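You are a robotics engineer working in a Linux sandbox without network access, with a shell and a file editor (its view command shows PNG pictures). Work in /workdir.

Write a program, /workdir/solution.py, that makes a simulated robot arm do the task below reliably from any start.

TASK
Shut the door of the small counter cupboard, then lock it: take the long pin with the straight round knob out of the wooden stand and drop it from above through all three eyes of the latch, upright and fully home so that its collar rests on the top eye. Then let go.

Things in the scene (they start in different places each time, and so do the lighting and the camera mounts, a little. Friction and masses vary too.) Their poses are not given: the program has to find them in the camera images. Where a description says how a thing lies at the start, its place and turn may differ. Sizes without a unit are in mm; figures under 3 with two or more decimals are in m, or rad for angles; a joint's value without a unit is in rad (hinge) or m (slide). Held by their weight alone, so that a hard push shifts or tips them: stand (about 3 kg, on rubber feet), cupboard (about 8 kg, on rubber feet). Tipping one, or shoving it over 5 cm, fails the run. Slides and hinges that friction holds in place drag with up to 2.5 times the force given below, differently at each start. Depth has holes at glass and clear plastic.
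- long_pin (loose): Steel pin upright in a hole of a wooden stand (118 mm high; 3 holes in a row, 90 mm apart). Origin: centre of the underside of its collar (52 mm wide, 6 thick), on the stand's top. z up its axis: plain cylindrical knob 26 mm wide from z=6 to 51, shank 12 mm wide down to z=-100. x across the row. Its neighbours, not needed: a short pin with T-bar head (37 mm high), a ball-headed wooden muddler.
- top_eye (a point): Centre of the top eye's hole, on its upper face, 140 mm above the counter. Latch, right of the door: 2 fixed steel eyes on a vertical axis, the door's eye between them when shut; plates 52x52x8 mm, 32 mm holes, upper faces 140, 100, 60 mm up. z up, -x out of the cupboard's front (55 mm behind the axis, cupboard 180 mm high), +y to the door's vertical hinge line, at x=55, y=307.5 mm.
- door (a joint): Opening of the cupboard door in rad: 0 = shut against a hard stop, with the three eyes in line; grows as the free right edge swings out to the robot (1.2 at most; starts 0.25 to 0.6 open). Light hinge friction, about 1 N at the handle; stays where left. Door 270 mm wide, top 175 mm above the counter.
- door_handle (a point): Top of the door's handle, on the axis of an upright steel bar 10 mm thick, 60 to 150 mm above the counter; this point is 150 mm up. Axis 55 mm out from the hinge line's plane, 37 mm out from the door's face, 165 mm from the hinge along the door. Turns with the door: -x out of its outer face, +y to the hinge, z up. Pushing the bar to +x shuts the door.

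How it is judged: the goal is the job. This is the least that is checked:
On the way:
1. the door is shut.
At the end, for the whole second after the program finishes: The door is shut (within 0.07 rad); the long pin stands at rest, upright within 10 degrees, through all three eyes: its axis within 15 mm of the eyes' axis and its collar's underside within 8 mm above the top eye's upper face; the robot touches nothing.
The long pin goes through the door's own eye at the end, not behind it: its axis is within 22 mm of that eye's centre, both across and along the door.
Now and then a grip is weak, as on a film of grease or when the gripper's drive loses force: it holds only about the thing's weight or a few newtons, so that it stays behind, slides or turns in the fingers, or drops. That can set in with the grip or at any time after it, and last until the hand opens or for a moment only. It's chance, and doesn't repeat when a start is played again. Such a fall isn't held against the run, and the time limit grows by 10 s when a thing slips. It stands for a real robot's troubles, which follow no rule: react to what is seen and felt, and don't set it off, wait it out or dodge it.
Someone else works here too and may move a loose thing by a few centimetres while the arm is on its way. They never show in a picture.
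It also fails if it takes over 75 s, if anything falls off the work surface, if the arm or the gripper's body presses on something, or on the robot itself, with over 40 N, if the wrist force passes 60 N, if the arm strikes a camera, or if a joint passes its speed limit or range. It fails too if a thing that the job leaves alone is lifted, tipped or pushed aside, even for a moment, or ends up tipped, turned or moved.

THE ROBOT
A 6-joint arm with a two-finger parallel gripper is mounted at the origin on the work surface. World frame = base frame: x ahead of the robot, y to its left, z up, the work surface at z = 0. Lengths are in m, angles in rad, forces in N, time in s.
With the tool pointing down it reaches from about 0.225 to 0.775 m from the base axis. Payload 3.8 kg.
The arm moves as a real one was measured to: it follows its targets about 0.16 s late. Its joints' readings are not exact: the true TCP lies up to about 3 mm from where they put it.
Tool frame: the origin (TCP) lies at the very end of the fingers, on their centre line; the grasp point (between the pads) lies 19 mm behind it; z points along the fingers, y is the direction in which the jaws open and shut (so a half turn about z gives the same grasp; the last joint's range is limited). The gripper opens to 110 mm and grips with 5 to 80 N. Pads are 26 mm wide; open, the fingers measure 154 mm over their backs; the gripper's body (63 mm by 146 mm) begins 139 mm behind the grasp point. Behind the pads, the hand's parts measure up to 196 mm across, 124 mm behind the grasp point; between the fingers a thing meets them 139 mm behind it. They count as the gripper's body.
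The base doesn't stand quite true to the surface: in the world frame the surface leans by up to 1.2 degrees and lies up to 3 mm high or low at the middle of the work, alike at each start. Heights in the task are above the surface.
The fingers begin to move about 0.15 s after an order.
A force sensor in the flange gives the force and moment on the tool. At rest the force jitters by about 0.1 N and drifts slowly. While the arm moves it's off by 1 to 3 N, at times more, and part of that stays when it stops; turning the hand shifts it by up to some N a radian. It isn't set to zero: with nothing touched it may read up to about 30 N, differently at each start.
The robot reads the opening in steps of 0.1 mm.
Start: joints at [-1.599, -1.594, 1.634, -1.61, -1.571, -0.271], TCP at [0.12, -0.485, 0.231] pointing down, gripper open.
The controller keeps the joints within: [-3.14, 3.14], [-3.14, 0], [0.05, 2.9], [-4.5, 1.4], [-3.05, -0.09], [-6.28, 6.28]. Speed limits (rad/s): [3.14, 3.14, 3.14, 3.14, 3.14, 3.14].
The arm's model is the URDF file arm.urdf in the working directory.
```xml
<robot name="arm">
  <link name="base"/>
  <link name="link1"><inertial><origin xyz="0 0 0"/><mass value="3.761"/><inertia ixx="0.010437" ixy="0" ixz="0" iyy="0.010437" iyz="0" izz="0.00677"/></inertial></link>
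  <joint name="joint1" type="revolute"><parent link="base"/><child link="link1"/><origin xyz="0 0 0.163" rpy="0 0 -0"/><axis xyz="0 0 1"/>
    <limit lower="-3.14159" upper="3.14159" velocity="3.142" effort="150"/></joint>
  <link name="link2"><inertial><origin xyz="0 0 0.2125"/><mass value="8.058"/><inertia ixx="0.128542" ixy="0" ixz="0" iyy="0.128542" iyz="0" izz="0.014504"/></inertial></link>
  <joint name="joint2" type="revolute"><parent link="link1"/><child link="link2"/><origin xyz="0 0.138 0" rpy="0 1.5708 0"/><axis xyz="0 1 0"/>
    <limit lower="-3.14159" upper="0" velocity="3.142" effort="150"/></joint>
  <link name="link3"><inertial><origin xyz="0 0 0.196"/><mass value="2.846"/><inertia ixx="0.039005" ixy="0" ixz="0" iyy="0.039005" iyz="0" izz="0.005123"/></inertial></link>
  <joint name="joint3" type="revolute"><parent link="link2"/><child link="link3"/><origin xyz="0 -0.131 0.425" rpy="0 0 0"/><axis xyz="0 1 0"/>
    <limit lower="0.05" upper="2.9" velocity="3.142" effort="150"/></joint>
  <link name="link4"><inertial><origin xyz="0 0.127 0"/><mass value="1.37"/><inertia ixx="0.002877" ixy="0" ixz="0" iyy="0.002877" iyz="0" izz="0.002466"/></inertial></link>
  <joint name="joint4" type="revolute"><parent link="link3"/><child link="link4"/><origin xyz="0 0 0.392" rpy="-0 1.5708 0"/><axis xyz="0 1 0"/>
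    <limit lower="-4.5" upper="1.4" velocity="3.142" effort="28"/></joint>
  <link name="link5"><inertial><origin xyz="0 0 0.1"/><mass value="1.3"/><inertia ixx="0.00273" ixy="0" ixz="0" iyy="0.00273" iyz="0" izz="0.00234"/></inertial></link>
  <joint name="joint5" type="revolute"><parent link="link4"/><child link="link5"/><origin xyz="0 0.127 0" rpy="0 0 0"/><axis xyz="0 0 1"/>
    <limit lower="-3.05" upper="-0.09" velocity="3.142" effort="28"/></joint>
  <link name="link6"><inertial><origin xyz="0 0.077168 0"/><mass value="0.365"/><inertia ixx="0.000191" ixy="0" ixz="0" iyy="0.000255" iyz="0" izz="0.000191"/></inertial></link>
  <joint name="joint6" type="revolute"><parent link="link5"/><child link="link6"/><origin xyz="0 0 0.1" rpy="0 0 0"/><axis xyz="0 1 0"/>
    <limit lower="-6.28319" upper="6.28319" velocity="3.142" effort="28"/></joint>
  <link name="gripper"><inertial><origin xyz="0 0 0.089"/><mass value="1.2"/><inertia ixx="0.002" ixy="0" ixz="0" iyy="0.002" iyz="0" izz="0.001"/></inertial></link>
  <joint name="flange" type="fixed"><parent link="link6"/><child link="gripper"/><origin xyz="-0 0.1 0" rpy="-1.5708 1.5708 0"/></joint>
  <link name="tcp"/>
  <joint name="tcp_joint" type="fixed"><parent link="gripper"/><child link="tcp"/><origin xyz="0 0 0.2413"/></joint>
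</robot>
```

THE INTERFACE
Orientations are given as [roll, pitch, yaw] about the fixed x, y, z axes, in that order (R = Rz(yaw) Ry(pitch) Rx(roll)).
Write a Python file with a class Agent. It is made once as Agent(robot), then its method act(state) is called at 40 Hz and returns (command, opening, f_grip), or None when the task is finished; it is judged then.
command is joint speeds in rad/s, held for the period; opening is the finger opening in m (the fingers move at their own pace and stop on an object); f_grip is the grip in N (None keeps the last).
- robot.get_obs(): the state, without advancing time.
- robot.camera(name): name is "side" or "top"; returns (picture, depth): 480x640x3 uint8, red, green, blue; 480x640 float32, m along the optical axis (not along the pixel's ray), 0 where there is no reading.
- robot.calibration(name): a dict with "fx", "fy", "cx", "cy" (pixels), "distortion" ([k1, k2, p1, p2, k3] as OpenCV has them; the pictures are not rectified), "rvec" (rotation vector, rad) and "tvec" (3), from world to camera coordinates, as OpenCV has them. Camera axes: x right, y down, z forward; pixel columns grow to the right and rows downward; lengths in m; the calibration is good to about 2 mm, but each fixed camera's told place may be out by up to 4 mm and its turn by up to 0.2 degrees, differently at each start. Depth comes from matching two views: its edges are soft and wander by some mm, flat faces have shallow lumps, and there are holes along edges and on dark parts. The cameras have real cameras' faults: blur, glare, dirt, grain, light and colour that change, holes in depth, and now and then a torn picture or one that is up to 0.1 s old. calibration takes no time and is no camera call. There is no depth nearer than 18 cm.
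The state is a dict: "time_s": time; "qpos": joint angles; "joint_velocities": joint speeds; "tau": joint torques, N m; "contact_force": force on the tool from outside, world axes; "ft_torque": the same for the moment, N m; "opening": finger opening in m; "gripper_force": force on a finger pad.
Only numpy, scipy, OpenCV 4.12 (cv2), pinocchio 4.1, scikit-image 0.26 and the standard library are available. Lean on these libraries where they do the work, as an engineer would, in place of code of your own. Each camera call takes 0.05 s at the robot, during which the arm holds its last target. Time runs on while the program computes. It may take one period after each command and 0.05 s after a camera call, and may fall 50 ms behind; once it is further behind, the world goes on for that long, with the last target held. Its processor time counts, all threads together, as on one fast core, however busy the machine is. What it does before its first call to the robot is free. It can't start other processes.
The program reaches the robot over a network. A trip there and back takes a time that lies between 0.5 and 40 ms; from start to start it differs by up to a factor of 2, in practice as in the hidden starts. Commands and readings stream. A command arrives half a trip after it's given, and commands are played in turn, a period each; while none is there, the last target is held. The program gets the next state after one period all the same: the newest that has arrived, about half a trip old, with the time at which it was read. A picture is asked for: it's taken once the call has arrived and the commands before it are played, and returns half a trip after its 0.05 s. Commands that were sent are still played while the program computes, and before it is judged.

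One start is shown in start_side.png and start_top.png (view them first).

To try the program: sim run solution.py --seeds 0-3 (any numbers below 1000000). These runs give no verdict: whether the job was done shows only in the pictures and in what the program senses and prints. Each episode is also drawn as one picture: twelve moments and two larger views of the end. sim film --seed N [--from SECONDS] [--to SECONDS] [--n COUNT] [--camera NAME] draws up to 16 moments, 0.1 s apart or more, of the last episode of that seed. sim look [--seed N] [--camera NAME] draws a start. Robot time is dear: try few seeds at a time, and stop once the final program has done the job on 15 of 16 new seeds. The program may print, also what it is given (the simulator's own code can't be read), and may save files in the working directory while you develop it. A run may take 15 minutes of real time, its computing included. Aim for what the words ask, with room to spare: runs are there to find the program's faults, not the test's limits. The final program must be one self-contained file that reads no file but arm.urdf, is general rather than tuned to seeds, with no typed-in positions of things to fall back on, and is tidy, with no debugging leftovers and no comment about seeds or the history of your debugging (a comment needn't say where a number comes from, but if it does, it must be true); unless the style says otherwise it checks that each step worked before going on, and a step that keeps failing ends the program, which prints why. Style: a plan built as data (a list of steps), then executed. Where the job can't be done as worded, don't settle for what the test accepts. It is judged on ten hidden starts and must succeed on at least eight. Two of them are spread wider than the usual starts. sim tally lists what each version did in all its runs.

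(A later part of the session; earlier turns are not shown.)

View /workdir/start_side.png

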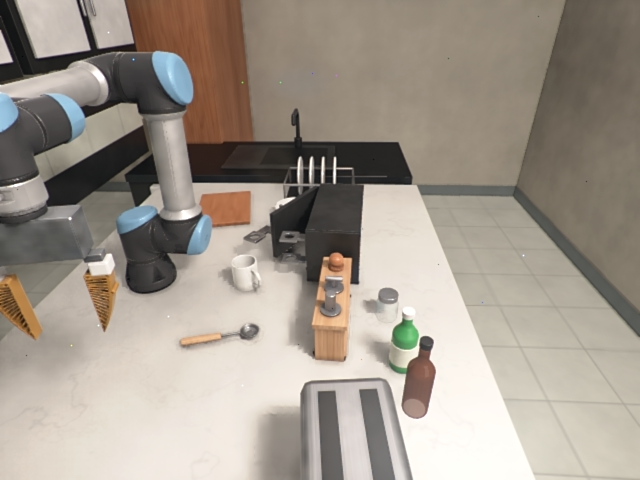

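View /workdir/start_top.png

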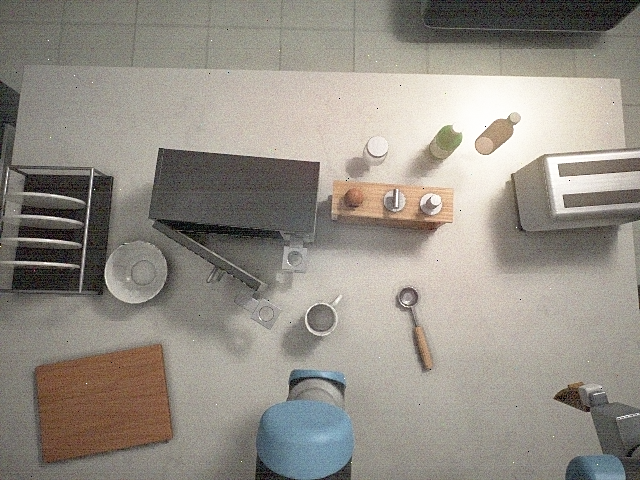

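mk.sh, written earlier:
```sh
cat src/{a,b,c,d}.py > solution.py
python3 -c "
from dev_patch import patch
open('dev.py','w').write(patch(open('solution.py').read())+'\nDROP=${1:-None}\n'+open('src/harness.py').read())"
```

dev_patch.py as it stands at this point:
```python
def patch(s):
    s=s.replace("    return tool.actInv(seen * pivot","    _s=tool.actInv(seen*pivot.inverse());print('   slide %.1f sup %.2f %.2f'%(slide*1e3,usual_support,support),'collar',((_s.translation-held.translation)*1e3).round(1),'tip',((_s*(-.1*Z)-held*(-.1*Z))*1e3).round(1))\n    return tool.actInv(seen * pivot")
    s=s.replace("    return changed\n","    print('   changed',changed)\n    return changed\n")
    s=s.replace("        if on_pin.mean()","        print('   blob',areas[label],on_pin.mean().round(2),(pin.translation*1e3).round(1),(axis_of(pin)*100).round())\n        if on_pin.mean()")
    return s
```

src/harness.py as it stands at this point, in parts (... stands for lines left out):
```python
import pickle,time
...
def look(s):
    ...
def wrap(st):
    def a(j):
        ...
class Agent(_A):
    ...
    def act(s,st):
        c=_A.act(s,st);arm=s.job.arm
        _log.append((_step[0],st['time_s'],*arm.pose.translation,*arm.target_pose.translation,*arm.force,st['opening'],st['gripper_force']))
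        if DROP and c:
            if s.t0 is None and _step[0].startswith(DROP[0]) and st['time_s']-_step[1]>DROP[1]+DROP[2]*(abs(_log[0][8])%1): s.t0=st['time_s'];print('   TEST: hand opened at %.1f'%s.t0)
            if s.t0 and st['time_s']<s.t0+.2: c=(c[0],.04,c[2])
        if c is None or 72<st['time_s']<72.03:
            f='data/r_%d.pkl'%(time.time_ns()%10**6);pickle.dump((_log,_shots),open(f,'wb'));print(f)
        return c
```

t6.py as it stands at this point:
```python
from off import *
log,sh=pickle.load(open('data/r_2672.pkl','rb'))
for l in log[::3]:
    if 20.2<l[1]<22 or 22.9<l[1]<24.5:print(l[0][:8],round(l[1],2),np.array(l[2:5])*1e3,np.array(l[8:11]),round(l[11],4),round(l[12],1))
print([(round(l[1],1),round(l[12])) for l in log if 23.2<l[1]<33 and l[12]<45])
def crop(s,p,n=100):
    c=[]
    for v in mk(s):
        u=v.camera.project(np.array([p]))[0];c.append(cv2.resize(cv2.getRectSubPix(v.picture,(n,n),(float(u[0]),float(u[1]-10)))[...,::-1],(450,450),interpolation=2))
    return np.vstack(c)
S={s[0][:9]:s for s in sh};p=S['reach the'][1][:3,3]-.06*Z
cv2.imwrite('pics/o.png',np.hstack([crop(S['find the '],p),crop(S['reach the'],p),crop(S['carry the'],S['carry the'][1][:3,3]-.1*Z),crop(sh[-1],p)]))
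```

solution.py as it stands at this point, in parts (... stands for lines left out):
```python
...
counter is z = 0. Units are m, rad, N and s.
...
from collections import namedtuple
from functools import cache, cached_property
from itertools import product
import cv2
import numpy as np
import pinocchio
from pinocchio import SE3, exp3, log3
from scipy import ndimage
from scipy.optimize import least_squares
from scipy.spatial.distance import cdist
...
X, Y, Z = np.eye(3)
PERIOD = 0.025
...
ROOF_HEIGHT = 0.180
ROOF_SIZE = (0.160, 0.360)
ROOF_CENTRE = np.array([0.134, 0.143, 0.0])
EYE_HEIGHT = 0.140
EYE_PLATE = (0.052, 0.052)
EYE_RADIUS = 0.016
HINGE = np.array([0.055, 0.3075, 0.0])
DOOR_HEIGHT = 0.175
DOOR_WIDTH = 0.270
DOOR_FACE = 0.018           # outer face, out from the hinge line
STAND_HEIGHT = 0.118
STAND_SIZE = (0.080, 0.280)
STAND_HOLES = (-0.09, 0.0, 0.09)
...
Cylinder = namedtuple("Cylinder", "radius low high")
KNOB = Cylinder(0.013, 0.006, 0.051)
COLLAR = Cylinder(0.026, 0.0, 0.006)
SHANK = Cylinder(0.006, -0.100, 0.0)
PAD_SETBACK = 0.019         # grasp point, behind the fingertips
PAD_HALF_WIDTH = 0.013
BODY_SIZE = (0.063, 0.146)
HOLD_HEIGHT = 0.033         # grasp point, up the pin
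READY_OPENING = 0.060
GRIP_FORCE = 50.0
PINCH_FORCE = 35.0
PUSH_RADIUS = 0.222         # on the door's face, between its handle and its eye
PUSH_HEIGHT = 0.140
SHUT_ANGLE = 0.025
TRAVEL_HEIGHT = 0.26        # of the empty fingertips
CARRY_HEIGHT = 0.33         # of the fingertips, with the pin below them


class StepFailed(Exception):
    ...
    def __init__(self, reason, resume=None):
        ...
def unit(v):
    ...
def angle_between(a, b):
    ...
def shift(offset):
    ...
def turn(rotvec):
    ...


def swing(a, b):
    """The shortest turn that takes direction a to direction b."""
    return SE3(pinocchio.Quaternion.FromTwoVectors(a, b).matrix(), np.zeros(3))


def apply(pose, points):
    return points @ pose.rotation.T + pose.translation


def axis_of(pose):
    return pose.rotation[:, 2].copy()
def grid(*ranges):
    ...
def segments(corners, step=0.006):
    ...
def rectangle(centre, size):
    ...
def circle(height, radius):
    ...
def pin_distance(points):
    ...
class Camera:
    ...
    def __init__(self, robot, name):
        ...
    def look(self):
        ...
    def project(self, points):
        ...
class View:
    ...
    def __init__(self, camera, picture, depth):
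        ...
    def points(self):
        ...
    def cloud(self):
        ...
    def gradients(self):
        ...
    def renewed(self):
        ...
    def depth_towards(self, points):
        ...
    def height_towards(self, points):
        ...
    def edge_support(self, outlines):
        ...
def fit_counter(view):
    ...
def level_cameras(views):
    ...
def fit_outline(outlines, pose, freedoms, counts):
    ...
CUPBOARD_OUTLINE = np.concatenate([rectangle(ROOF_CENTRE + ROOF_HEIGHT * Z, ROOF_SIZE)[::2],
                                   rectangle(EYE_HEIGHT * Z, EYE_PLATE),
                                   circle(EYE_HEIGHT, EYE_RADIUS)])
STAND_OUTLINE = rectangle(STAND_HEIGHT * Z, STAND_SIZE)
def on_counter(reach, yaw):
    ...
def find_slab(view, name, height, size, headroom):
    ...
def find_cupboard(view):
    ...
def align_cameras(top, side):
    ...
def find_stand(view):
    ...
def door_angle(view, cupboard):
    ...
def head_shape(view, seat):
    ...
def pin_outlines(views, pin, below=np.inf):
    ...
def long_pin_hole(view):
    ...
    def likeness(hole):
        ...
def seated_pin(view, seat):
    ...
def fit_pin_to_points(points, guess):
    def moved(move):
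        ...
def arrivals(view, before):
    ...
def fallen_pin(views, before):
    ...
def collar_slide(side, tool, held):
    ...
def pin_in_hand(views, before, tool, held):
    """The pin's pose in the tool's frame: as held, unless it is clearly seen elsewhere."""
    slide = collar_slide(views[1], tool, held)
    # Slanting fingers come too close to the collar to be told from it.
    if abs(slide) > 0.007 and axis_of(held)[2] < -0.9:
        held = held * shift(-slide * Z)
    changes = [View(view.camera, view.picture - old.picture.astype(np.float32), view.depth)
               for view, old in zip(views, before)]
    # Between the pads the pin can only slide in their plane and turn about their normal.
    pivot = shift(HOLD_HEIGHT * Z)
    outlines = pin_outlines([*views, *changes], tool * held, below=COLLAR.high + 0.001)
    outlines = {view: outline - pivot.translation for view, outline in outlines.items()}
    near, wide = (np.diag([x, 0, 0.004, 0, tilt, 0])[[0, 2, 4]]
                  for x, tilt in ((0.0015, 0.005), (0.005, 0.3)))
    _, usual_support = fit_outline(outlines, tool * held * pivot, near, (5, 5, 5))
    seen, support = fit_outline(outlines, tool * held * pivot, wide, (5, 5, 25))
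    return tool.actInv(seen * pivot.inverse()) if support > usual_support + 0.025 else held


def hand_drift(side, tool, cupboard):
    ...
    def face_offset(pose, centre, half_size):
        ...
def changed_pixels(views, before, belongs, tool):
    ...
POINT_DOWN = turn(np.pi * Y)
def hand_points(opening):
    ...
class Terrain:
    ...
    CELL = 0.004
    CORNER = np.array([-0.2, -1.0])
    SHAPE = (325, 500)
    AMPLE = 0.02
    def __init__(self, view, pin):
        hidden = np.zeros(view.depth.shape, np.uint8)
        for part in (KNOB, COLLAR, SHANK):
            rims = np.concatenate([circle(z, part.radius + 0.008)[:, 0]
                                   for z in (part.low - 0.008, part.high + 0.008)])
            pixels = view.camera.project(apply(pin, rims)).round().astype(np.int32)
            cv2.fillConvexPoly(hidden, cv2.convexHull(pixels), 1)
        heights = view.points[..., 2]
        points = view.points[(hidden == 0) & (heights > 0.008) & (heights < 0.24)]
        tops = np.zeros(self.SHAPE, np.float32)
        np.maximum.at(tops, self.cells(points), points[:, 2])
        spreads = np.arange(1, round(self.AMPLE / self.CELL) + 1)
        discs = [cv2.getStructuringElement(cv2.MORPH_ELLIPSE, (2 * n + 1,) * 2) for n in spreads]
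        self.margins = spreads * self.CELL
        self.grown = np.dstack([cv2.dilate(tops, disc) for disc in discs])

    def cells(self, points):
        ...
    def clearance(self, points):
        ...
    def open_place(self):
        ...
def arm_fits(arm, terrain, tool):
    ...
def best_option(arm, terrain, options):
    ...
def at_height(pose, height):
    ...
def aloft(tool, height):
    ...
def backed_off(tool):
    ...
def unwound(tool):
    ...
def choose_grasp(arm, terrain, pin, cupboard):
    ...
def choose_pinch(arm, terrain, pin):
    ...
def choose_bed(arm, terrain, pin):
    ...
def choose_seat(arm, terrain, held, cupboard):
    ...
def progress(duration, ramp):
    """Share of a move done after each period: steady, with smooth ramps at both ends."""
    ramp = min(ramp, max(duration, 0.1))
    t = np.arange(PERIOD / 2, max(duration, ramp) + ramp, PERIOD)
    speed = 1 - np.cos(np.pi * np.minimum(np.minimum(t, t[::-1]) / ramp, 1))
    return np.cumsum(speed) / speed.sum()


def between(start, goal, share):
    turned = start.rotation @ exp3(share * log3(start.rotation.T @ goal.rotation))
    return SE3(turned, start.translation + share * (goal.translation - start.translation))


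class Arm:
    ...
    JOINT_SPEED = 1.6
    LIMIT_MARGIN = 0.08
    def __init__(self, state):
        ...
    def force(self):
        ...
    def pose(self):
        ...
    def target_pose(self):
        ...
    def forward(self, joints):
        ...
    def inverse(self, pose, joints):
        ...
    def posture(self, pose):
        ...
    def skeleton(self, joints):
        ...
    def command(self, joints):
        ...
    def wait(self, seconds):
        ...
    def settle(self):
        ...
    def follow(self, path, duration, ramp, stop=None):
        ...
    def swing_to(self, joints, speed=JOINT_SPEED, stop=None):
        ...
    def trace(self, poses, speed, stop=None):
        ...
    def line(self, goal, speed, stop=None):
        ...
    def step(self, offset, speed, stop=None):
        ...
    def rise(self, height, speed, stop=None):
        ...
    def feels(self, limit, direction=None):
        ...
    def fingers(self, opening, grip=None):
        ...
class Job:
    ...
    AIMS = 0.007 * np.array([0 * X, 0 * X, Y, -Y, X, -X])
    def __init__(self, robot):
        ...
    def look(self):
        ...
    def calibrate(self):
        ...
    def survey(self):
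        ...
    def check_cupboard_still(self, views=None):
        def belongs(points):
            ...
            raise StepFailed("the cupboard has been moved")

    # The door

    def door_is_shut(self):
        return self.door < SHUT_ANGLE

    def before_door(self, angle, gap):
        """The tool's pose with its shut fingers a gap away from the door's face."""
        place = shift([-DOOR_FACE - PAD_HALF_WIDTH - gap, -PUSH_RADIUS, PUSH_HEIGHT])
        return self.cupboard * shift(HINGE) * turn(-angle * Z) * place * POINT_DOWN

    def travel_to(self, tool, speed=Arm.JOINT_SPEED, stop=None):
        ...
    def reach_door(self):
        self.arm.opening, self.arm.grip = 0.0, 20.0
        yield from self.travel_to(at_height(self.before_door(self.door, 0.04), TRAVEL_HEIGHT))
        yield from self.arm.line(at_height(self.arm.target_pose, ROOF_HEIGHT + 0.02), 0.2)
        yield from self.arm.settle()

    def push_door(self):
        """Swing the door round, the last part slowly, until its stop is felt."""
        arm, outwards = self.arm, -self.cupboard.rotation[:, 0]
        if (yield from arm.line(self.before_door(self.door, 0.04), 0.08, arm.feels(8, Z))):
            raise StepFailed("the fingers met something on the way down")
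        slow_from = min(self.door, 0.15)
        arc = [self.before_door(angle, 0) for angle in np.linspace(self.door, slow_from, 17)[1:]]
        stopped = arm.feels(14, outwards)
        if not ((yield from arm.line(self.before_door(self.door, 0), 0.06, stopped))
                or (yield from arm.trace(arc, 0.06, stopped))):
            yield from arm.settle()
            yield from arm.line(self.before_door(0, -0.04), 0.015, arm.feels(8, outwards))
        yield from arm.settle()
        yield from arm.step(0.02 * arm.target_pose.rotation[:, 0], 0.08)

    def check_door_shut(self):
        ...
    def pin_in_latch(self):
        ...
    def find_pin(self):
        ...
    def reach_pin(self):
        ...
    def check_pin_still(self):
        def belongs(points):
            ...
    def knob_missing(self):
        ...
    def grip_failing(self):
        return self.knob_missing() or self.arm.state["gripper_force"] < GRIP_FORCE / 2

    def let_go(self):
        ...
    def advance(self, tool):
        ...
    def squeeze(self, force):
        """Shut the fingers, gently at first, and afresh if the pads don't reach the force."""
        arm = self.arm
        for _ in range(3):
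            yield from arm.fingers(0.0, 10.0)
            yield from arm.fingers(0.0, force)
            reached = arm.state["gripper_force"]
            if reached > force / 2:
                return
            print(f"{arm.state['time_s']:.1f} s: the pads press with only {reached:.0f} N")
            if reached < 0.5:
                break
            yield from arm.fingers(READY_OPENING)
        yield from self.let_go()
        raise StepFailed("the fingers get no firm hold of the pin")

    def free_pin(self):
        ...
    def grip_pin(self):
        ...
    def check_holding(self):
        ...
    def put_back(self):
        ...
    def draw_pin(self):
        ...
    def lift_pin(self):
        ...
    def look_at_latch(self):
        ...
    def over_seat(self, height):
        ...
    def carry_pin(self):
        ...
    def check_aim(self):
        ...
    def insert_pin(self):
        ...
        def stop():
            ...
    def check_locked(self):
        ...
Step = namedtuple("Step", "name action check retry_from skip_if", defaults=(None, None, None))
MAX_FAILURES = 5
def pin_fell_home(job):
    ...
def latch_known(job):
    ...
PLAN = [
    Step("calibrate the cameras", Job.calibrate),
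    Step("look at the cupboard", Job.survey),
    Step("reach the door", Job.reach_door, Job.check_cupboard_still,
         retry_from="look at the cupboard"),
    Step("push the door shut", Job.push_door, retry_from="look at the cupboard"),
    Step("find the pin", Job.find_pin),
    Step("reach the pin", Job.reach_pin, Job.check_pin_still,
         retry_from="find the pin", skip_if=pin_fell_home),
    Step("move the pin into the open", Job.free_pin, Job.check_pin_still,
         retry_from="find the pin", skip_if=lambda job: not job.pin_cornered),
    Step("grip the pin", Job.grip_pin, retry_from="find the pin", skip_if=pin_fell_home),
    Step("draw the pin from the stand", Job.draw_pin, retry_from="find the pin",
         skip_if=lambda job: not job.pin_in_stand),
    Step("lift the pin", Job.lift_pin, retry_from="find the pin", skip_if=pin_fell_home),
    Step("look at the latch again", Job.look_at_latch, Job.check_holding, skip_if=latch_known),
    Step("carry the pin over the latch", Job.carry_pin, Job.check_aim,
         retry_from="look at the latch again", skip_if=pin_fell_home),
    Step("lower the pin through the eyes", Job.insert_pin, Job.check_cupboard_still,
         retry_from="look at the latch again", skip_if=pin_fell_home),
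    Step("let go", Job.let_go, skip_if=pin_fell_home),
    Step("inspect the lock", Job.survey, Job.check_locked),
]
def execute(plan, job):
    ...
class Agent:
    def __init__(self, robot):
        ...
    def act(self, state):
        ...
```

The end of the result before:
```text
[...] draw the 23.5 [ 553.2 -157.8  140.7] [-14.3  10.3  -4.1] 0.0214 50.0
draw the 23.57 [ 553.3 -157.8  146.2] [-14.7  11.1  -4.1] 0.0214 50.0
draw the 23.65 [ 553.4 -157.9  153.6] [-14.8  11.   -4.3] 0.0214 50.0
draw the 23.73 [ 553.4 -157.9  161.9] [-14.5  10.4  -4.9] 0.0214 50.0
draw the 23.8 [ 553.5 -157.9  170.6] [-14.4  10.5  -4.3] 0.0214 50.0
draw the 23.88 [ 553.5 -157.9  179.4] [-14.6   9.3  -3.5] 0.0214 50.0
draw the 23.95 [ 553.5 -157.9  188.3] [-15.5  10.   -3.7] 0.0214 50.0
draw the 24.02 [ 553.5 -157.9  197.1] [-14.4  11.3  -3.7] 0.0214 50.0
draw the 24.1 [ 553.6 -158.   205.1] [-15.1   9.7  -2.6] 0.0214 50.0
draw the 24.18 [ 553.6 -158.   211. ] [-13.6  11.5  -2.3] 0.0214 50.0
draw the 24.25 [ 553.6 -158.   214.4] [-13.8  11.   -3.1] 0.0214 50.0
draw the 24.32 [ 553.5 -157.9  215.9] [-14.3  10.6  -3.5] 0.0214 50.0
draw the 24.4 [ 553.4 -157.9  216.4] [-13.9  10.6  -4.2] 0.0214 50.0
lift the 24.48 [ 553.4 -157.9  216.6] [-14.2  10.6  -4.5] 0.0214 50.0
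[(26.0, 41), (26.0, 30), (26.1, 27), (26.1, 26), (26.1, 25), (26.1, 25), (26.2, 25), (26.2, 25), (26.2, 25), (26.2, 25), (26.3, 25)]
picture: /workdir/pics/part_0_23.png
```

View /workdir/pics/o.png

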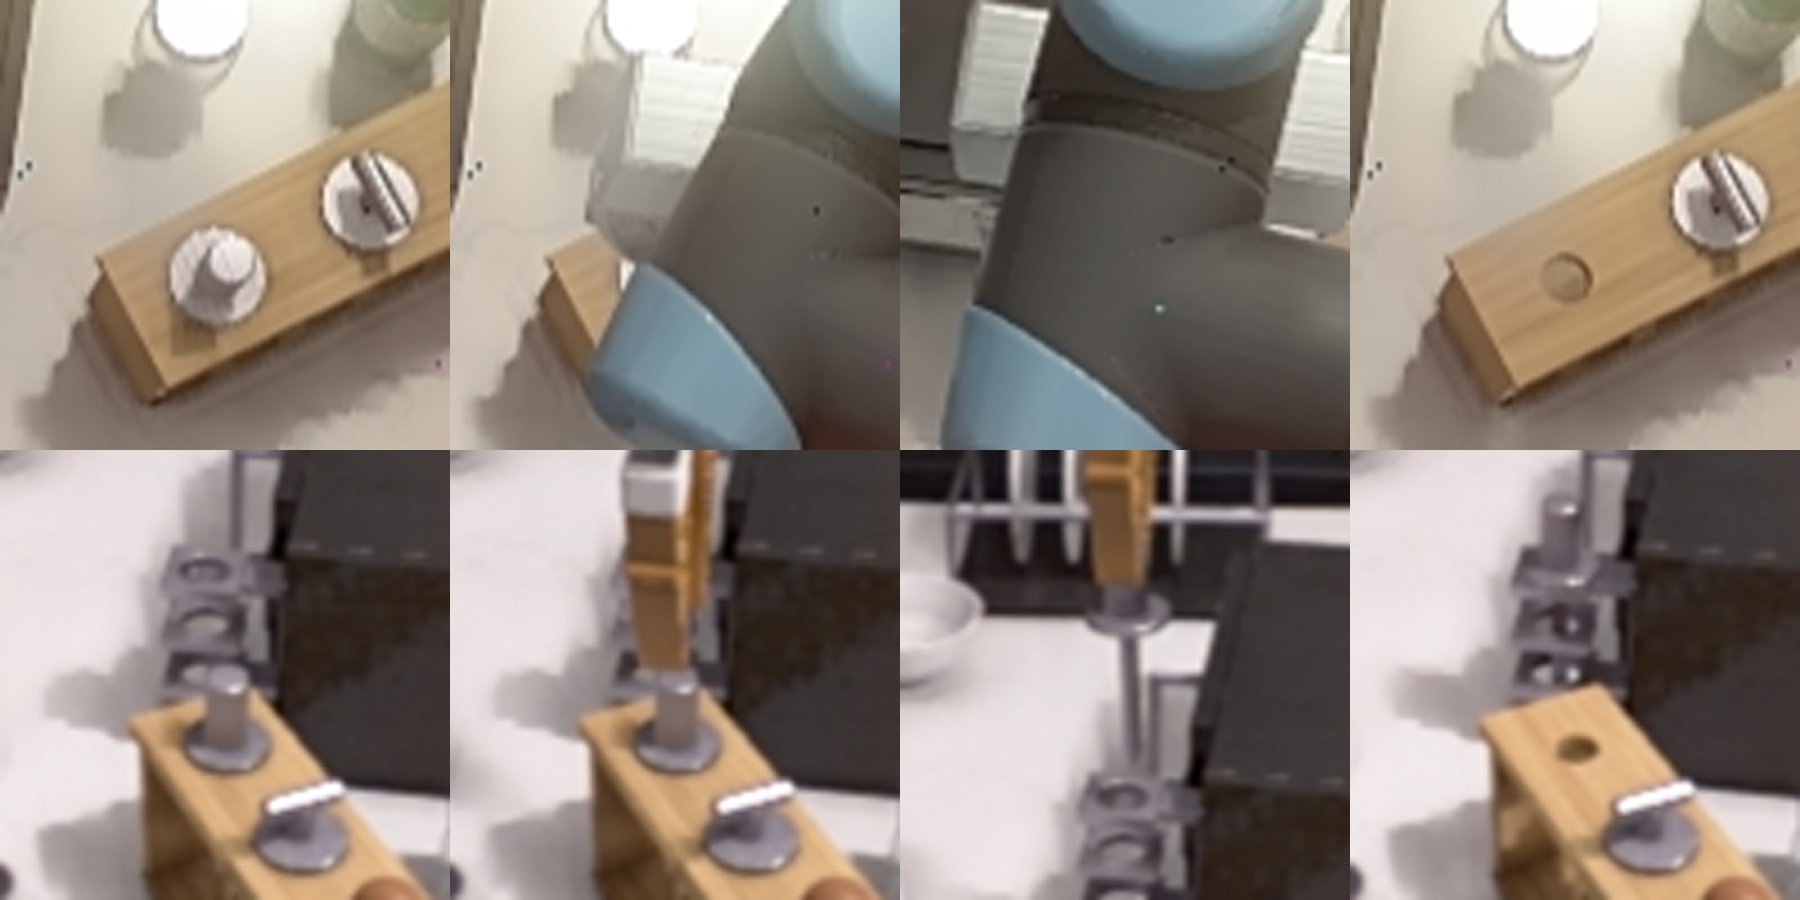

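```bash
cd /workdir; python3 - <<'E'
def edit(f,*prs):
    s=open(f).read()
    for a,b in prs:
        assert a in s,a
        s=s.replace(a,b)
    open(f,'w').write(s)
edit('src/a.py',("PUSH_RADIUS =","FIRM = 0.75                 # share of the ordered force below which a grip is weak\nPUSH_RADIUS ="))
edit('src/b.py',("part.radius + 0.008","part.radius + 0.011"),
("as held, unless it is clearly seen elsewhere.","held, corrected by what is seen of it."),
("    return tool.actInv(seen * pivot.inverse()) if support > usual_support + 0.025 else held\n",'''    seen = tool.actInv(seen * pivot.inverse())
    if support > usual_support + 0.025:
        return seen
    tip_gap = np.linalg.norm(seen * (SHANK.low * Z) - held * (SHANK.low * Z))
    return between(held, seen, 0.5) if tip_gap < 0.01 else held
'''))
s=open('src/c.py').read();a=s.index("def between");b=s.index("class Arm");f=s[a:b];open('src/c.py','w').write(s[:a]+s[b:])
edit('src/a.py',("def apply(",f+"def apply("))
edit('src/d.py',("GRIP_FORCE / 2","FIRM * GRIP_FORCE"),("> force / 2","> FIRM * force"),("min(self.door, 0.15)","min(self.door, 0.2)"),("(0, -0.04), 0.015","(0, -0.045), 0.017"),
("    def before_door(self, angle, gap)","    def at_door(self, angle, gap)"),("self.before_door","self.at_door"))
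edit('dev_patch.py',('''"    return tool.actInv(seen * pivot","    _s''','''"    seen = tool.actInv(seen * pivot","    _s'''),('''\\n    return tool.actInv(seen * pivot"''','''\\n    seen = tool.actInv(seen * pivot"'''))
E
bash mk.sh "(\"lift\",0.4,0)"; sed -i 's/s.t0+.2: c=(c\[0\],.04,c\[2\])/s.t0+2.5: c=(c[0],c[1],8.)/; s/TEST: hand opened/TEST: grip eased/' dev.py; sim run dev.py --seeds 26; cat src/d.py; awk 'length>100' solution.py; wc -l solution.py
```

```text
seed 26: ran (49.33 s, 0.95 s of it while the program computed)
  peaks (forces smoothed over 0.04 s; joint_speed as a share of its limit): {'wrist_N': 18.61, 'joint_speed': 0.51}
  printed:
       changed 0
       changed 5
    21.6 s: the pads press with only 28 N
       held [-0.  0. 14.] [ 0.  0. -1.] 0.021625000000000002 t 22.9
       TEST: grip eased at 24.6
    25.0 s: 'lift the pin' failed: the pin has slipped out of the fingers
       changed 3
       held [-0.  0. 19.] [ 0.  0. -1.] 0.021375 t 32.8
       changed 27
       slide 0.4 sup 0.58 0.58 collar [ 1.3  0.  -2.3] tip [-0.6 -0.  -2.4]
       seat gap 0.6 t 43.8
       changed 29
       end door 0.010 head 51.8 [-4.3 -2.   0. ]
    Done: the door is shut and the pin is home in the latch.
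    data/r_457134.pkl
seed 26 drawn, picture: /workdir/pics/film_38_26.png
1 run

# ---------------------------------------------------------------- the job

class Job:
    """The plan's actions and checks, and what they know of the scene."""

    # Where to aim, from the eyes' axis, after the pin has been stopped 0, 1, 2... times.
    AIMS = 0.007 * np.array([0 * X, 0 * X, Y, -Y, X, -X])

    def __init__(self, robot):
        self.cameras = [Camera(robot, "top"), Camera(robot, "side")]
        self.arm = Arm(robot.get_obs())
        self.park = None            # joint angles that leave the cameras a clear view
        self.scene = None           # the latest clear views
        self.tidy_scene = None      # the latest clear views with the pin in its stand
        self.terrain = None
        self.cupboard = self.door = None
        self.hole = self.pin = self.grasp = self.seat = None
        self.held = None            # the pin's pose in the tool's frame
        self.pin_in_stand = self.pin_cornered = self.pin_home = self.latch_in_doubt = False
        self.stops = 0

    def look(self):
        return [camera.look() for camera in self.cameras]

    def calibrate(self):
        views = self.look()
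        self.arm.base = level_cameras(views) * self.arm.base
        align_cameras(*(view.renewed() for view in views))
        self.park = self.arm.posture(at_height(self.arm.target_pose, TRAVEL_HEIGHT))
        yield from self.arm.wait(PERIOD)

    def survey(self):
        """Take the arm out of the way and look at the cupboard."""
        arm = self.arm
        if self.held is None:
            yield from arm.rise(TRAVEL_HEIGHT, 0.25)
            arm.opening = READY_OPENING
            yield from arm.swing_to(self.park)
        else:
            yield from arm.rise(CARRY_HEIGHT, 0.12)
            yield from arm.swing_to(np.array([self.park[0], *arm.target[1:]]), 1.2)
        yield from arm.settle()
        self.scene = self.look()
        self.cupboard = find_cupboard(self.scene[0])
        self.door = door_angle(self.scene[0], self.cupboard)
        self.latch_in_doubt = False

    def check_cupboard_still(self, views=None):
        def belongs(points):
            x, y, z = apply((self.cupboard * shift(ROOF_CENTRE)).inverse(), points).T
            return ((x > -0.04) & (x < ROOF_SIZE[0] / 2 + 0.03)
                    & (abs(y) < ROOF_SIZE[1] / 2 + 0.04) & (z > 0.1) & (z < ROOF_HEIGHT + 0.005))

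        if changed_pixels(views or self.look(), self.scene, belongs, self.arm.pose) > 350:
            self.latch_in_doubt = True
            raise StepFailed("the cupboard has been moved")

    # The door

    def door_is_shut(self):
        return self.door < SHUT_ANGLE

    def at_door(self, angle, gap):
        """The tool's pose with its shut fingers a gap away from the door's face."""
        place = shift([-DOOR_FACE - PAD_HALF_WIDTH - gap, -PUSH_RADIUS, PUSH_HEIGHT])
        return self.cupboard * shift(HINGE) * turn(-angle * Z) * place * POINT_DOWN

    def travel_to(self, tool, speed=Arm.JOINT_SPEED, stop=None):
        joints = self.arm.posture(tool)
        if joints is None:
            raise StepFailed("the place is out of reach")
        yield from self.arm.swing_to(joints, speed, stop)

    def reach_door(self):
        self.arm.opening, self.arm.grip = 0.0, 20.0
        yield from self.travel_to(at_height(self.at_door(self.door, 0.04), TRAVEL_HEIGHT))
        yield from self.arm.line(at_height(self.arm.target_pose, ROOF_HEIGHT + 0.02), 0.2)
        yield from self.arm.settle()

    def push_door(self):
        """Swing the door round, the last part slowly, until its stop is felt."""
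        arm, outwards = self.arm, -self.cupboard.rotation[:, 0]
        if (yield from arm.line(self.at_door(self.door, 0.04), 0.08, arm.feels(8, Z))):
            raise StepFailed("the fingers met something on the way down")
        slow_from = min(self.door, 0.2)
        arc = [self.at_door(angle, 0) for angle in np.linspace(self.door, slow_from, 17)[1:]]
        stopped = arm.feels(14, outwards)
        if not ((yield from arm.line(self.at_door(self.door, 0), 0.06, stopped))
                or (yield from arm.trace(arc, 0.06, stopped))):
            yield from arm.settle()
            yield from arm.line(self.at_door(0, -0.045), 0.017, arm.feels(8, outwards))
        yield from arm.settle()
        yield from arm.step(0.02 * arm.target_pose.rotation[:, 0], 0.08)

    def check_door_shut(self):
        if not self.door_is_shut():
            raise StepFailed(f"the door is {self.door:.2f} rad open", "look at the cupboard")

    # The pin

    def pin_in_latch(self):
        seat = self.cupboard * (EYE_HEIGHT * Z)
        pin = seated_pin(self.scene[0], seat)
        return pin is not None and np.linalg.norm(pin.translation - seat) < 0.013

    def find_pin(self):
        """Look for the pin: in its stand or, after a slip, wherever it fell."""
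        yield from self.survey()
        self.check_door_shut()
        self.pin_in_stand = self.pin_cornered = False
        self.pin_home = self.pin_in_latch()
        if self.pin_home:
            return
        top = self.scene[0]
        if self.hole is None:
            self.hole = long_pin_hole(top)
        self.pin = fallen_pin(self.scene, self.tidy_scene) if self.tidy_scene else None
        if self.pin is None or axis_of(self.pin)[2] > 0.95:
            standing = seated_pin(top, find_stand(top) * np.array([0, self.hole, STAND_HEIGHT]))
            if standing is not None:
                self.pin, self.pin_in_stand = standing, True
        if self.pin is None:
            raise StepFailed("the long pin is not to be seen")
        self.terrain = Terrain(top, self.pin)
        self.grasp = choose_grasp(self.arm, self.terrain, self.pin, self.cupboard)
        if self.grasp is None:
            self.grasp, self.pin_cornered = choose_pinch(self.arm, self.terrain, self.pin), True
        if self.grasp is None:
            raise StepFailed("the pin lies where the hand cannot grip it")

    def reach_pin(self):
        ready = backed_off(self.grasp)
        yield from self.travel_to(aloft(ready, ready.translation[2]))
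        yield from self.arm.line(ready, 0.2)
        yield from self.arm.settle()

    def check_pin_still(self):
        def belongs(points):
            return pin_distance(apply(self.pin.inverse(), points)) < 0.04

        if changed_pixels(self.look(), self.scene, belongs, self.arm.pose) > 80:
            raise StepFailed("the pin has been moved")

    def knob_missing(self):
        return not -0.010 < self.arm.state["opening"] - 2 * KNOB.radius < 0.003

    def grip_failing(self):
        return self.knob_missing() or self.arm.state["gripper_force"] < FIRM * GRIP_FORCE

    def let_go(self):
        self.held = None
        yield from self.arm.fingers(READY_OPENING)
        yield from self.arm.line(backed_off(self.arm.target_pose), 0.12)

    def advance(self, tool):
        """Bring the open fingers round the pin; a touch close to the goal is good enough."""
        arm = self.arm
        if (yield from arm.line(tool, 0.04, arm.feels(7, -axis_of(tool)))):
            if np.linalg.norm(arm.target_pose.translation - tool.translation) > 0.008:
                yield from self.let_go()
                raise StepFailed("the fingers met something on the way to the pin")
            yield from arm.step(0.001 * Z, 0.02)
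        yield from arm.wait(0.1)

    def squeeze(self, force):
        """Shut the fingers, gently at first, and afresh if the pads don't reach the force."""
        arm = self.arm
        for _ in range(3):
            yield from arm.fingers(0.0, 10.0)
            yield from arm.fingers(0.0, force)
            reached = arm.state["gripper_force"]
            if reached > FIRM * force:
                return
            print(f"{arm.state['time_s']:.1f} s: the pads press with only {reached:.0f} N")
            if reached < 0.5:
                break
            yield from arm.fingers(READY_OPENING)
        yield from self.let_go()
        raise StepFailed("the fingers get no firm hold of the pin")

    def free_pin(self):
        """Pinch a cornered pin by its collar and lay it down in the open."""
        arm = self.arm
        bed = choose_bed(arm, self.terrain, self.pin)
        if bed is None:
            raise StepFailed("there is no open place to lay the pin")
        yield from self.advance(self.grasp)
        yield from self.squeeze(PINCH_FORCE)
        place = bed * self.pin.actInv(arm.target_pose)
        lost = yield from arm.rise(TRAVEL_HEIGHT, 0.2, lambda: arm.state["gripper_force"] < 1)
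        if not lost:
            yield from self.travel_to(aloft(place, TRAVEL_HEIGHT), 0.9)
            yield from arm.line(shift(0.025 * Z) * place, 0.2)
            yield from arm.line(place, 0.03, arm.feels(7, Z))
        yield from self.let_go()
        if lost:
            raise StepFailed("the collar has slipped out of the fingers")
        yield from self.find_pin()
        if self.pin_cornered:
            raise StepFailed("there is still no room to grip the knob")
        yield from self.reach_pin()

    def grip_pin(self):
        arm = self.arm
        yield from self.advance(self.grasp)
        yield from self.squeeze(GRIP_FORCE)
        if self.knob_missing():
            yield from self.let_go()
            raise StepFailed("the knob is not between the fingers")
        # Shutting the jaws has centred the pin between them and laid it along their pads.
        seen = arm.pose.actInv(self.pin)
        axis, knob = axis_of(seen) * [1, 0, 1], (seen * (HOLD_HEIGHT * Z)) * [1, 0, 1]
        self.held = shift(knob) * turn(np.arctan2(axis[0], axis[2]) * Y) * shift(-HOLD_HEIGHT * Z)
        self.stops = 0
        if self.pin_in_stand:
            self.tidy_scene = self.scene

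    def check_holding(self):
        if self.knob_missing():
            self.held, self.arm.opening = None, READY_OPENING
            raise StepFailed("the pin has slipped out of the fingers", "find the pin")

    def put_back(self):
        """Return a badly held pin to where it was gripped."""
        self.check_holding()
        yield from self.arm.line(self.grasp, 0.035, self.arm.feels(6, Z))
        yield from self.let_go()
        raise StepFailed("the grip is too weak to carry the pin")

    def draw_pin(self):
        """Draw the pin most of the way out of its hole, and see that it follows the hand."""
        arm = self.arm
        failing = yield from arm.step(0.08 * Z, 0.12, self.grip_failing)
        yield from arm.wait(0.1)
        if failing or collar_slide(self.cameras[1].look(), arm.pose, self.held) > 0.007:
            yield from self.put_back()

    def lift_pin(self):
        if (yield from self.arm.rise(CARRY_HEIGHT, 0.16, self.grip_failing)):
            yield from self.arm.settle()
            yield from self.put_back()

    def look_at_latch(self):
        yield from self.survey()
        self.terrain = Terrain(self.scene[0], self.arm.pose * self.held)
        if not self.door_is_shut():
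            raise StepFailed("the door has come open again")

    def over_seat(self, height):
        """The tool's pose that holds the pin upright, its collar a height above the top eye."""
        aim = self.AIMS[self.stops % len(self.AIMS)]
        return shift(aim + height * Z) * self.seat * self.held.inverse()

    def carry_pin(self):
        arm = self.arm
        self.seat = choose_seat(arm, self.terrain, self.held, self.cupboard)
        if self.seat is None:
            self.latch_in_doubt = True
            raise StepFailed("the hand has no room at the latch")
        ready = self.over_seat(0.04 - SHANK.low)
        yield from self.travel_to(aloft(ready, CARRY_HEIGHT), 0.9, self.knob_missing)
        self.check_holding()
        yield from arm.line(ready, 0.12, self.knob_missing)
        yield from arm.wait(0.1)

    def check_aim(self):
        self.check_holding()
        views = self.look()
        self.check_cupboard_still(views)
        self.held = pin_in_hand(views, self.scene, self.arm.pose, self.held)
        # Lumps in the depth make the drift uncertain, so only part of it is corrected.
        self.seat = shift(-0.7 * hand_drift(views[1], self.arm.pose, self.cupboard)) * self.seat

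    def insert_pin(self):
        """Lower the pin until it is felt to rest on something, which should be its collar."""
        arm = self.arm
        self.check_holding()
        rests = arm.feels(7, Z)

        def stop():
            return rests() or self.knob_missing()

        lowest = at_height(self.over_seat(0), EYE_HEIGHT)
        stopped = ((yield from arm.line(self.over_seat(0.007), 0.03, stop))
                   or (yield from arm.line(lowest, 0.012, stop)))
        yield from arm.settle()
        self.check_holding()
        # A pin that has slid down in the fingers is home early, by at most the knob's length.
        if not stopped or (arm.pose * self.held).translation[2] - EYE_HEIGHT > 0.04:
            self.stops += 1
            self.latch_in_doubt = True
            raise StepFailed("the pin did not go through the eyes")

    def check_locked(self):
        if not self.pin_in_latch():
            raise StepFailed("the pin is not home in the latch", "find the pin")
        if not self.door_is_shut():
            raise StepFailed("the pin is in the latch, but the door is not shut")


# After a failure the plan goes on from the step named by retry_from, or else repeats the step.
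Step = namedtuple("Step", "name action check retry_from skip_if", defaults=(None, None, None))
MAX_FAILURES = 5


def pin_fell_home(job):
    return job.pin_home


def latch_known(job):
    return not job.latch_in_doubt


PLAN = [
    Step("calibrate the cameras", Job.calibrate),
    Step("look at the cupboard", Job.survey),
    Step("reach the door", Job.reach_door, Job.check_cupboard_still,
         retry_from="look at the cupboard"),
    Step("push the door shut", Job.push_door, retry_from="look at the cupboard"),
    Step("find the pin", Job.find_pin),
    Step("reach the pin", Job.reach_pin, Job.check_pin_still,
         retry_from="find the pin", skip_if=pin_fell_home),
    Step("move the pin into the open", Job.free_pin, Job.check_pin_still,
         retry_from="find the pin", skip_if=lambda job: not job.pin_cornered),
    Step("grip the pin", Job.grip_pin, retry_from="find the pin", skip_if=pin_fell_home),
    Step("draw the pin from the stand", Job.draw_pin, retry_from="find the pin",
         skip_if=lambda job: not job.pin_in_stand),
    Step("lift the pin", Job.lift_pin, retry_from="find the pin", skip_if=pin_fell_home),
    Step("look at the latch again", Job.look_at_latch, Job.check_holding, skip_if=latch_known),
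    Step("carry the pin over the latch", Job.carry_pin, Job.check_aim,
         retry_from="look at the latch again", skip_if=pin_fell_home),
    Step("lower the pin through the eyes", Job.insert_pin, Job.check_cupboard_still,
         retry_from="look at the latch again", skip_if=pin_fell_home),
    Step("let go", Job.let_go, skip_if=pin_fell_home),
    Step("inspect the lock", Job.survey, Job.check_locked),
]


def execute(plan, job):
    """Run the plan's steps, yielding the robot's commands."""
    names = [step.name for step in plan]
    failures = dict.fromkeys(names, 0)
    index = 0
    while index < len(plan):
        step = plan[index]
        index += 1
        if step.skip_if and step.skip_if(job):
            continue
        try:
            yield from step.action(job)
            if step.check:
                step.check(job)
        except StepFailed as failure:
            failures[step.name] += 1
            print(f"{job.arm.state['time_s']:.1f} s: '{step.name}' failed: {failure}")
            if failures[step.name] == MAX_FAILURES:
                print(f"Giving up: '{step.name}' has failed {MAX_FAILURES} times.")
                return
            index = names.index(failure.resume or step.retry_from or step.name)
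    print("Done: the door is shut and the pin is home in the latch.")


class Agent:
    def __init__(self, robot):
        self.job = Job(robot)
        self.commands = execute(PLAN, self.job)

    def act(self, state):
        self.job.arm.state = state
        return next(self.commands, None)
1209 solution.py
```

```bash
cd /workdir; md5sum solution.py; sim run solution.py --seeds 1000-1007 | grep -v drawn
cat > ends.py <<'E'
import cv2,glob,sys,numpy as np
o=[]
for s in range(int(sys.argv[1]),int(sys.argv[2])+1):
    im=cv2.imread(glob.glob(f'pics/film_*_{s}.png')[-1])
    t=np.hstack([cv2.resize(im[770:1010,110:500],None,fx=1.5,fy=1.5,interpolation=2),cv2.resize(im[820:1000,850:1030],None,fx=2,fy=2,interpolation=2)]);cv2.putText(t,str(s),(5,20),0,.7,(0,0,255),2);o.append(t)
cv2.imwrite('pics/o.png',np.vstack([np.hstack(o[i:i+2]) for i in range(0,len(o),2)]))
E
python3 ends.py 1000 1007
```

View /workdir/pics/o.png

```text
11f1efb6c164992832f8fe1e56c1687c  solution.py
seed 1000: ran (36.65 s, 0.47 s of it while the program computed)
  peaks (forces smoothed over 0.04 s; joint_speed as a share of its limit): {'wrist_N': 17.73, 'joint_speed': 0.52}; upsets: ['cupboard was moved 30 mm at 5.0 s']
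  printed:
    Done: the door is shut and the pin is home in the latch.
seed 1001: ran (37.41 s, 0.54 s of it while the program computed)
  peaks (forces smoothed over 0.04 s; joint_speed as a share of its limit): {'wrist_N': 15.82, 'joint_speed': 0.51}; upsets: ['cupboard was moved 31 mm at 8.5 s']
  printed:
    Done: the door is shut and the pin is home in the latch.
seed 1002: ran (36.69 s, 0.55 s of it while the program computed)
  peaks (forces smoothed over 0.04 s; joint_speed as a share of its limit): {'wrist_N': 15.66, 'joint_speed': 0.51}
  printed:
    Done: the door is shut and the pin is home in the latch.
seed 1003: ran (36.83 s, 0.53 s of it while the program computed)
  peaks (forces smoothed over 0.04 s; joint_speed as a share of its limit): {'wrist_N': 16.99, 'joint_speed': 0.51}; upsets: ['cupboard was moved 34 mm at 5.5 s']
  printed:
    Done: the door is shut and the pin is home in the latch.
seed 1004: stopped at 7.36 s: the force at the wrist passed 60 N (7.36 s, 0.17 s of it while the program computed)
  peaks (forces smoothed over 0.04 s; joint_speed as a share of its limit): {'wrist_N': 75.46, 'joint_speed': 0.51}; upsets: ['cupboard was moved 32 mm at 7.3 s']
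seed 1005: ran (38.12 s, 0.49 s of it while the program computed)
  peaks (forces smoothed over 0.04 s; joint_speed as a share of its limit): {'wrist_N': 16.37, 'joint_speed': 0.51}
  printed:
    Done: the door is shut and the pin is home in the latch.
seed 1006: ran (39.54 s, 0.66 s of it while the program computed)
  peaks (forces smoothed over 0.04 s; joint_speed as a share of its limit): {'wrist_N': 16.19, 'joint_speed': 0.52}; upsets: ['cupboard was moved 27 mm at 8.2 s']
  printed:
    Done: the door is shut and the pin is home in the latch.
seed 1007: ran (38.77 s, 0.64 s of it while the program computed)
  peaks (forces smoothed over 0.04 s; joint_speed as a share of its limit): {'wrist_N': 17.91, 'joint_speed': 0.51}; upsets: ['cupboard was moved 19 mm at 5.4 s']
  printed:
    Done: the door is shut and the pin is home in the latch.
8 run
```

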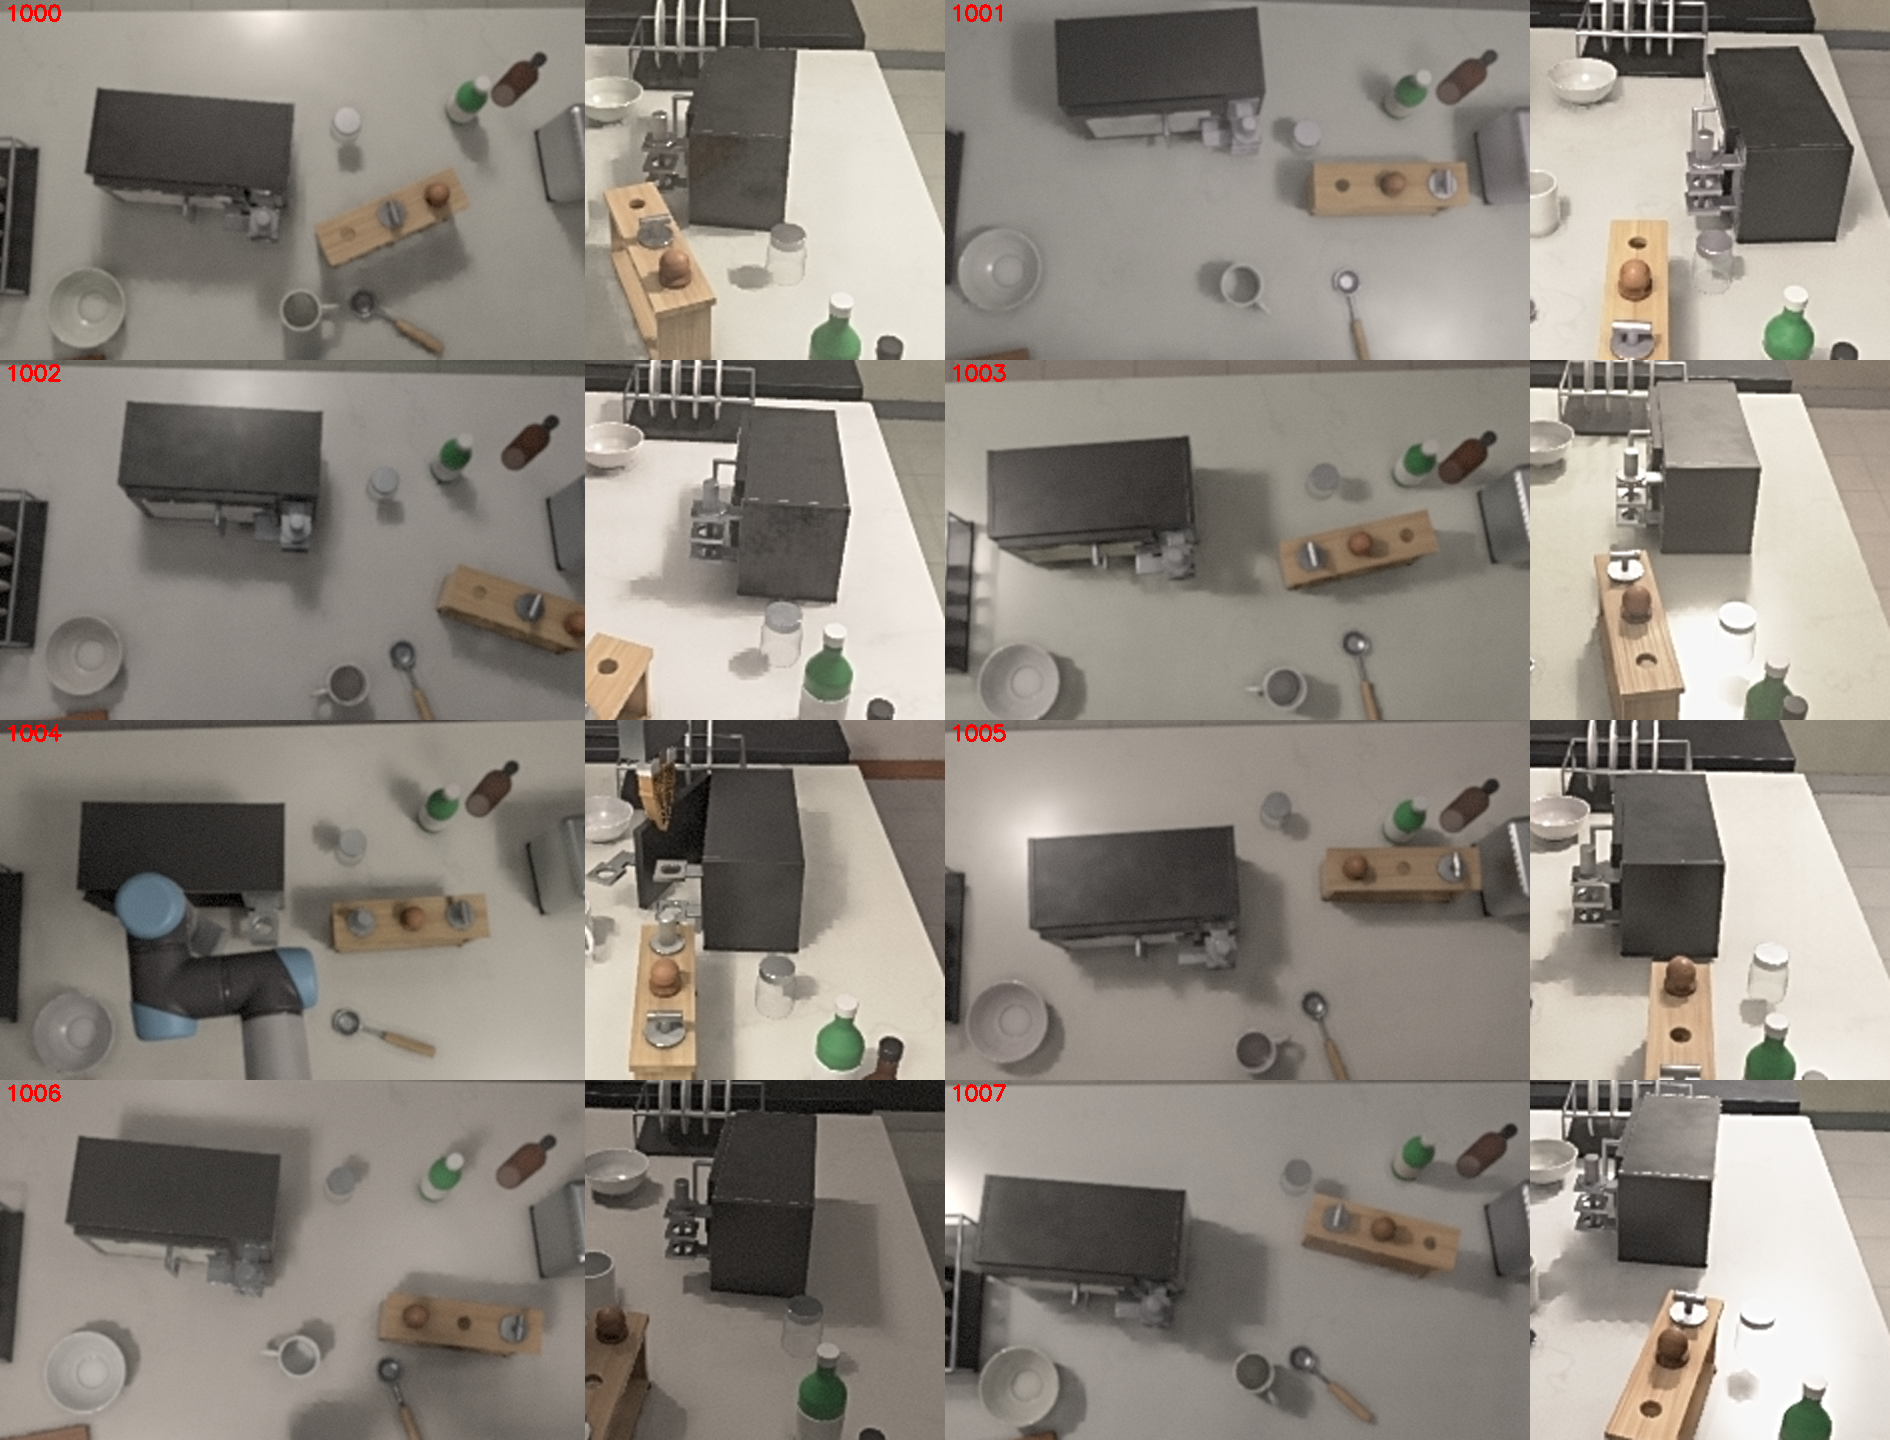

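```bash
cd /workdir; f=$(sim film --seed 1004 --from 6.9 --to 7.4 --n 6 --camera side | awk '{print $NF}'); cp $f pics/a.png; f=$(sim film --seed 1004 --from 6.9 --to 7.4 --n 6 --camera top | awk '{print $NF}'); cp $f pics/b.png; python3 -c "
import cv2,numpy as np;a=cv2.imread('pics/a.png');b=cv2.imread('pics/b.png');print(a.shape);cv2.imwrite('pics/o.png',np.vstack([a,b]))"
```

View /workdir/pics/o.png

```text
(600, 1200, 3)
```

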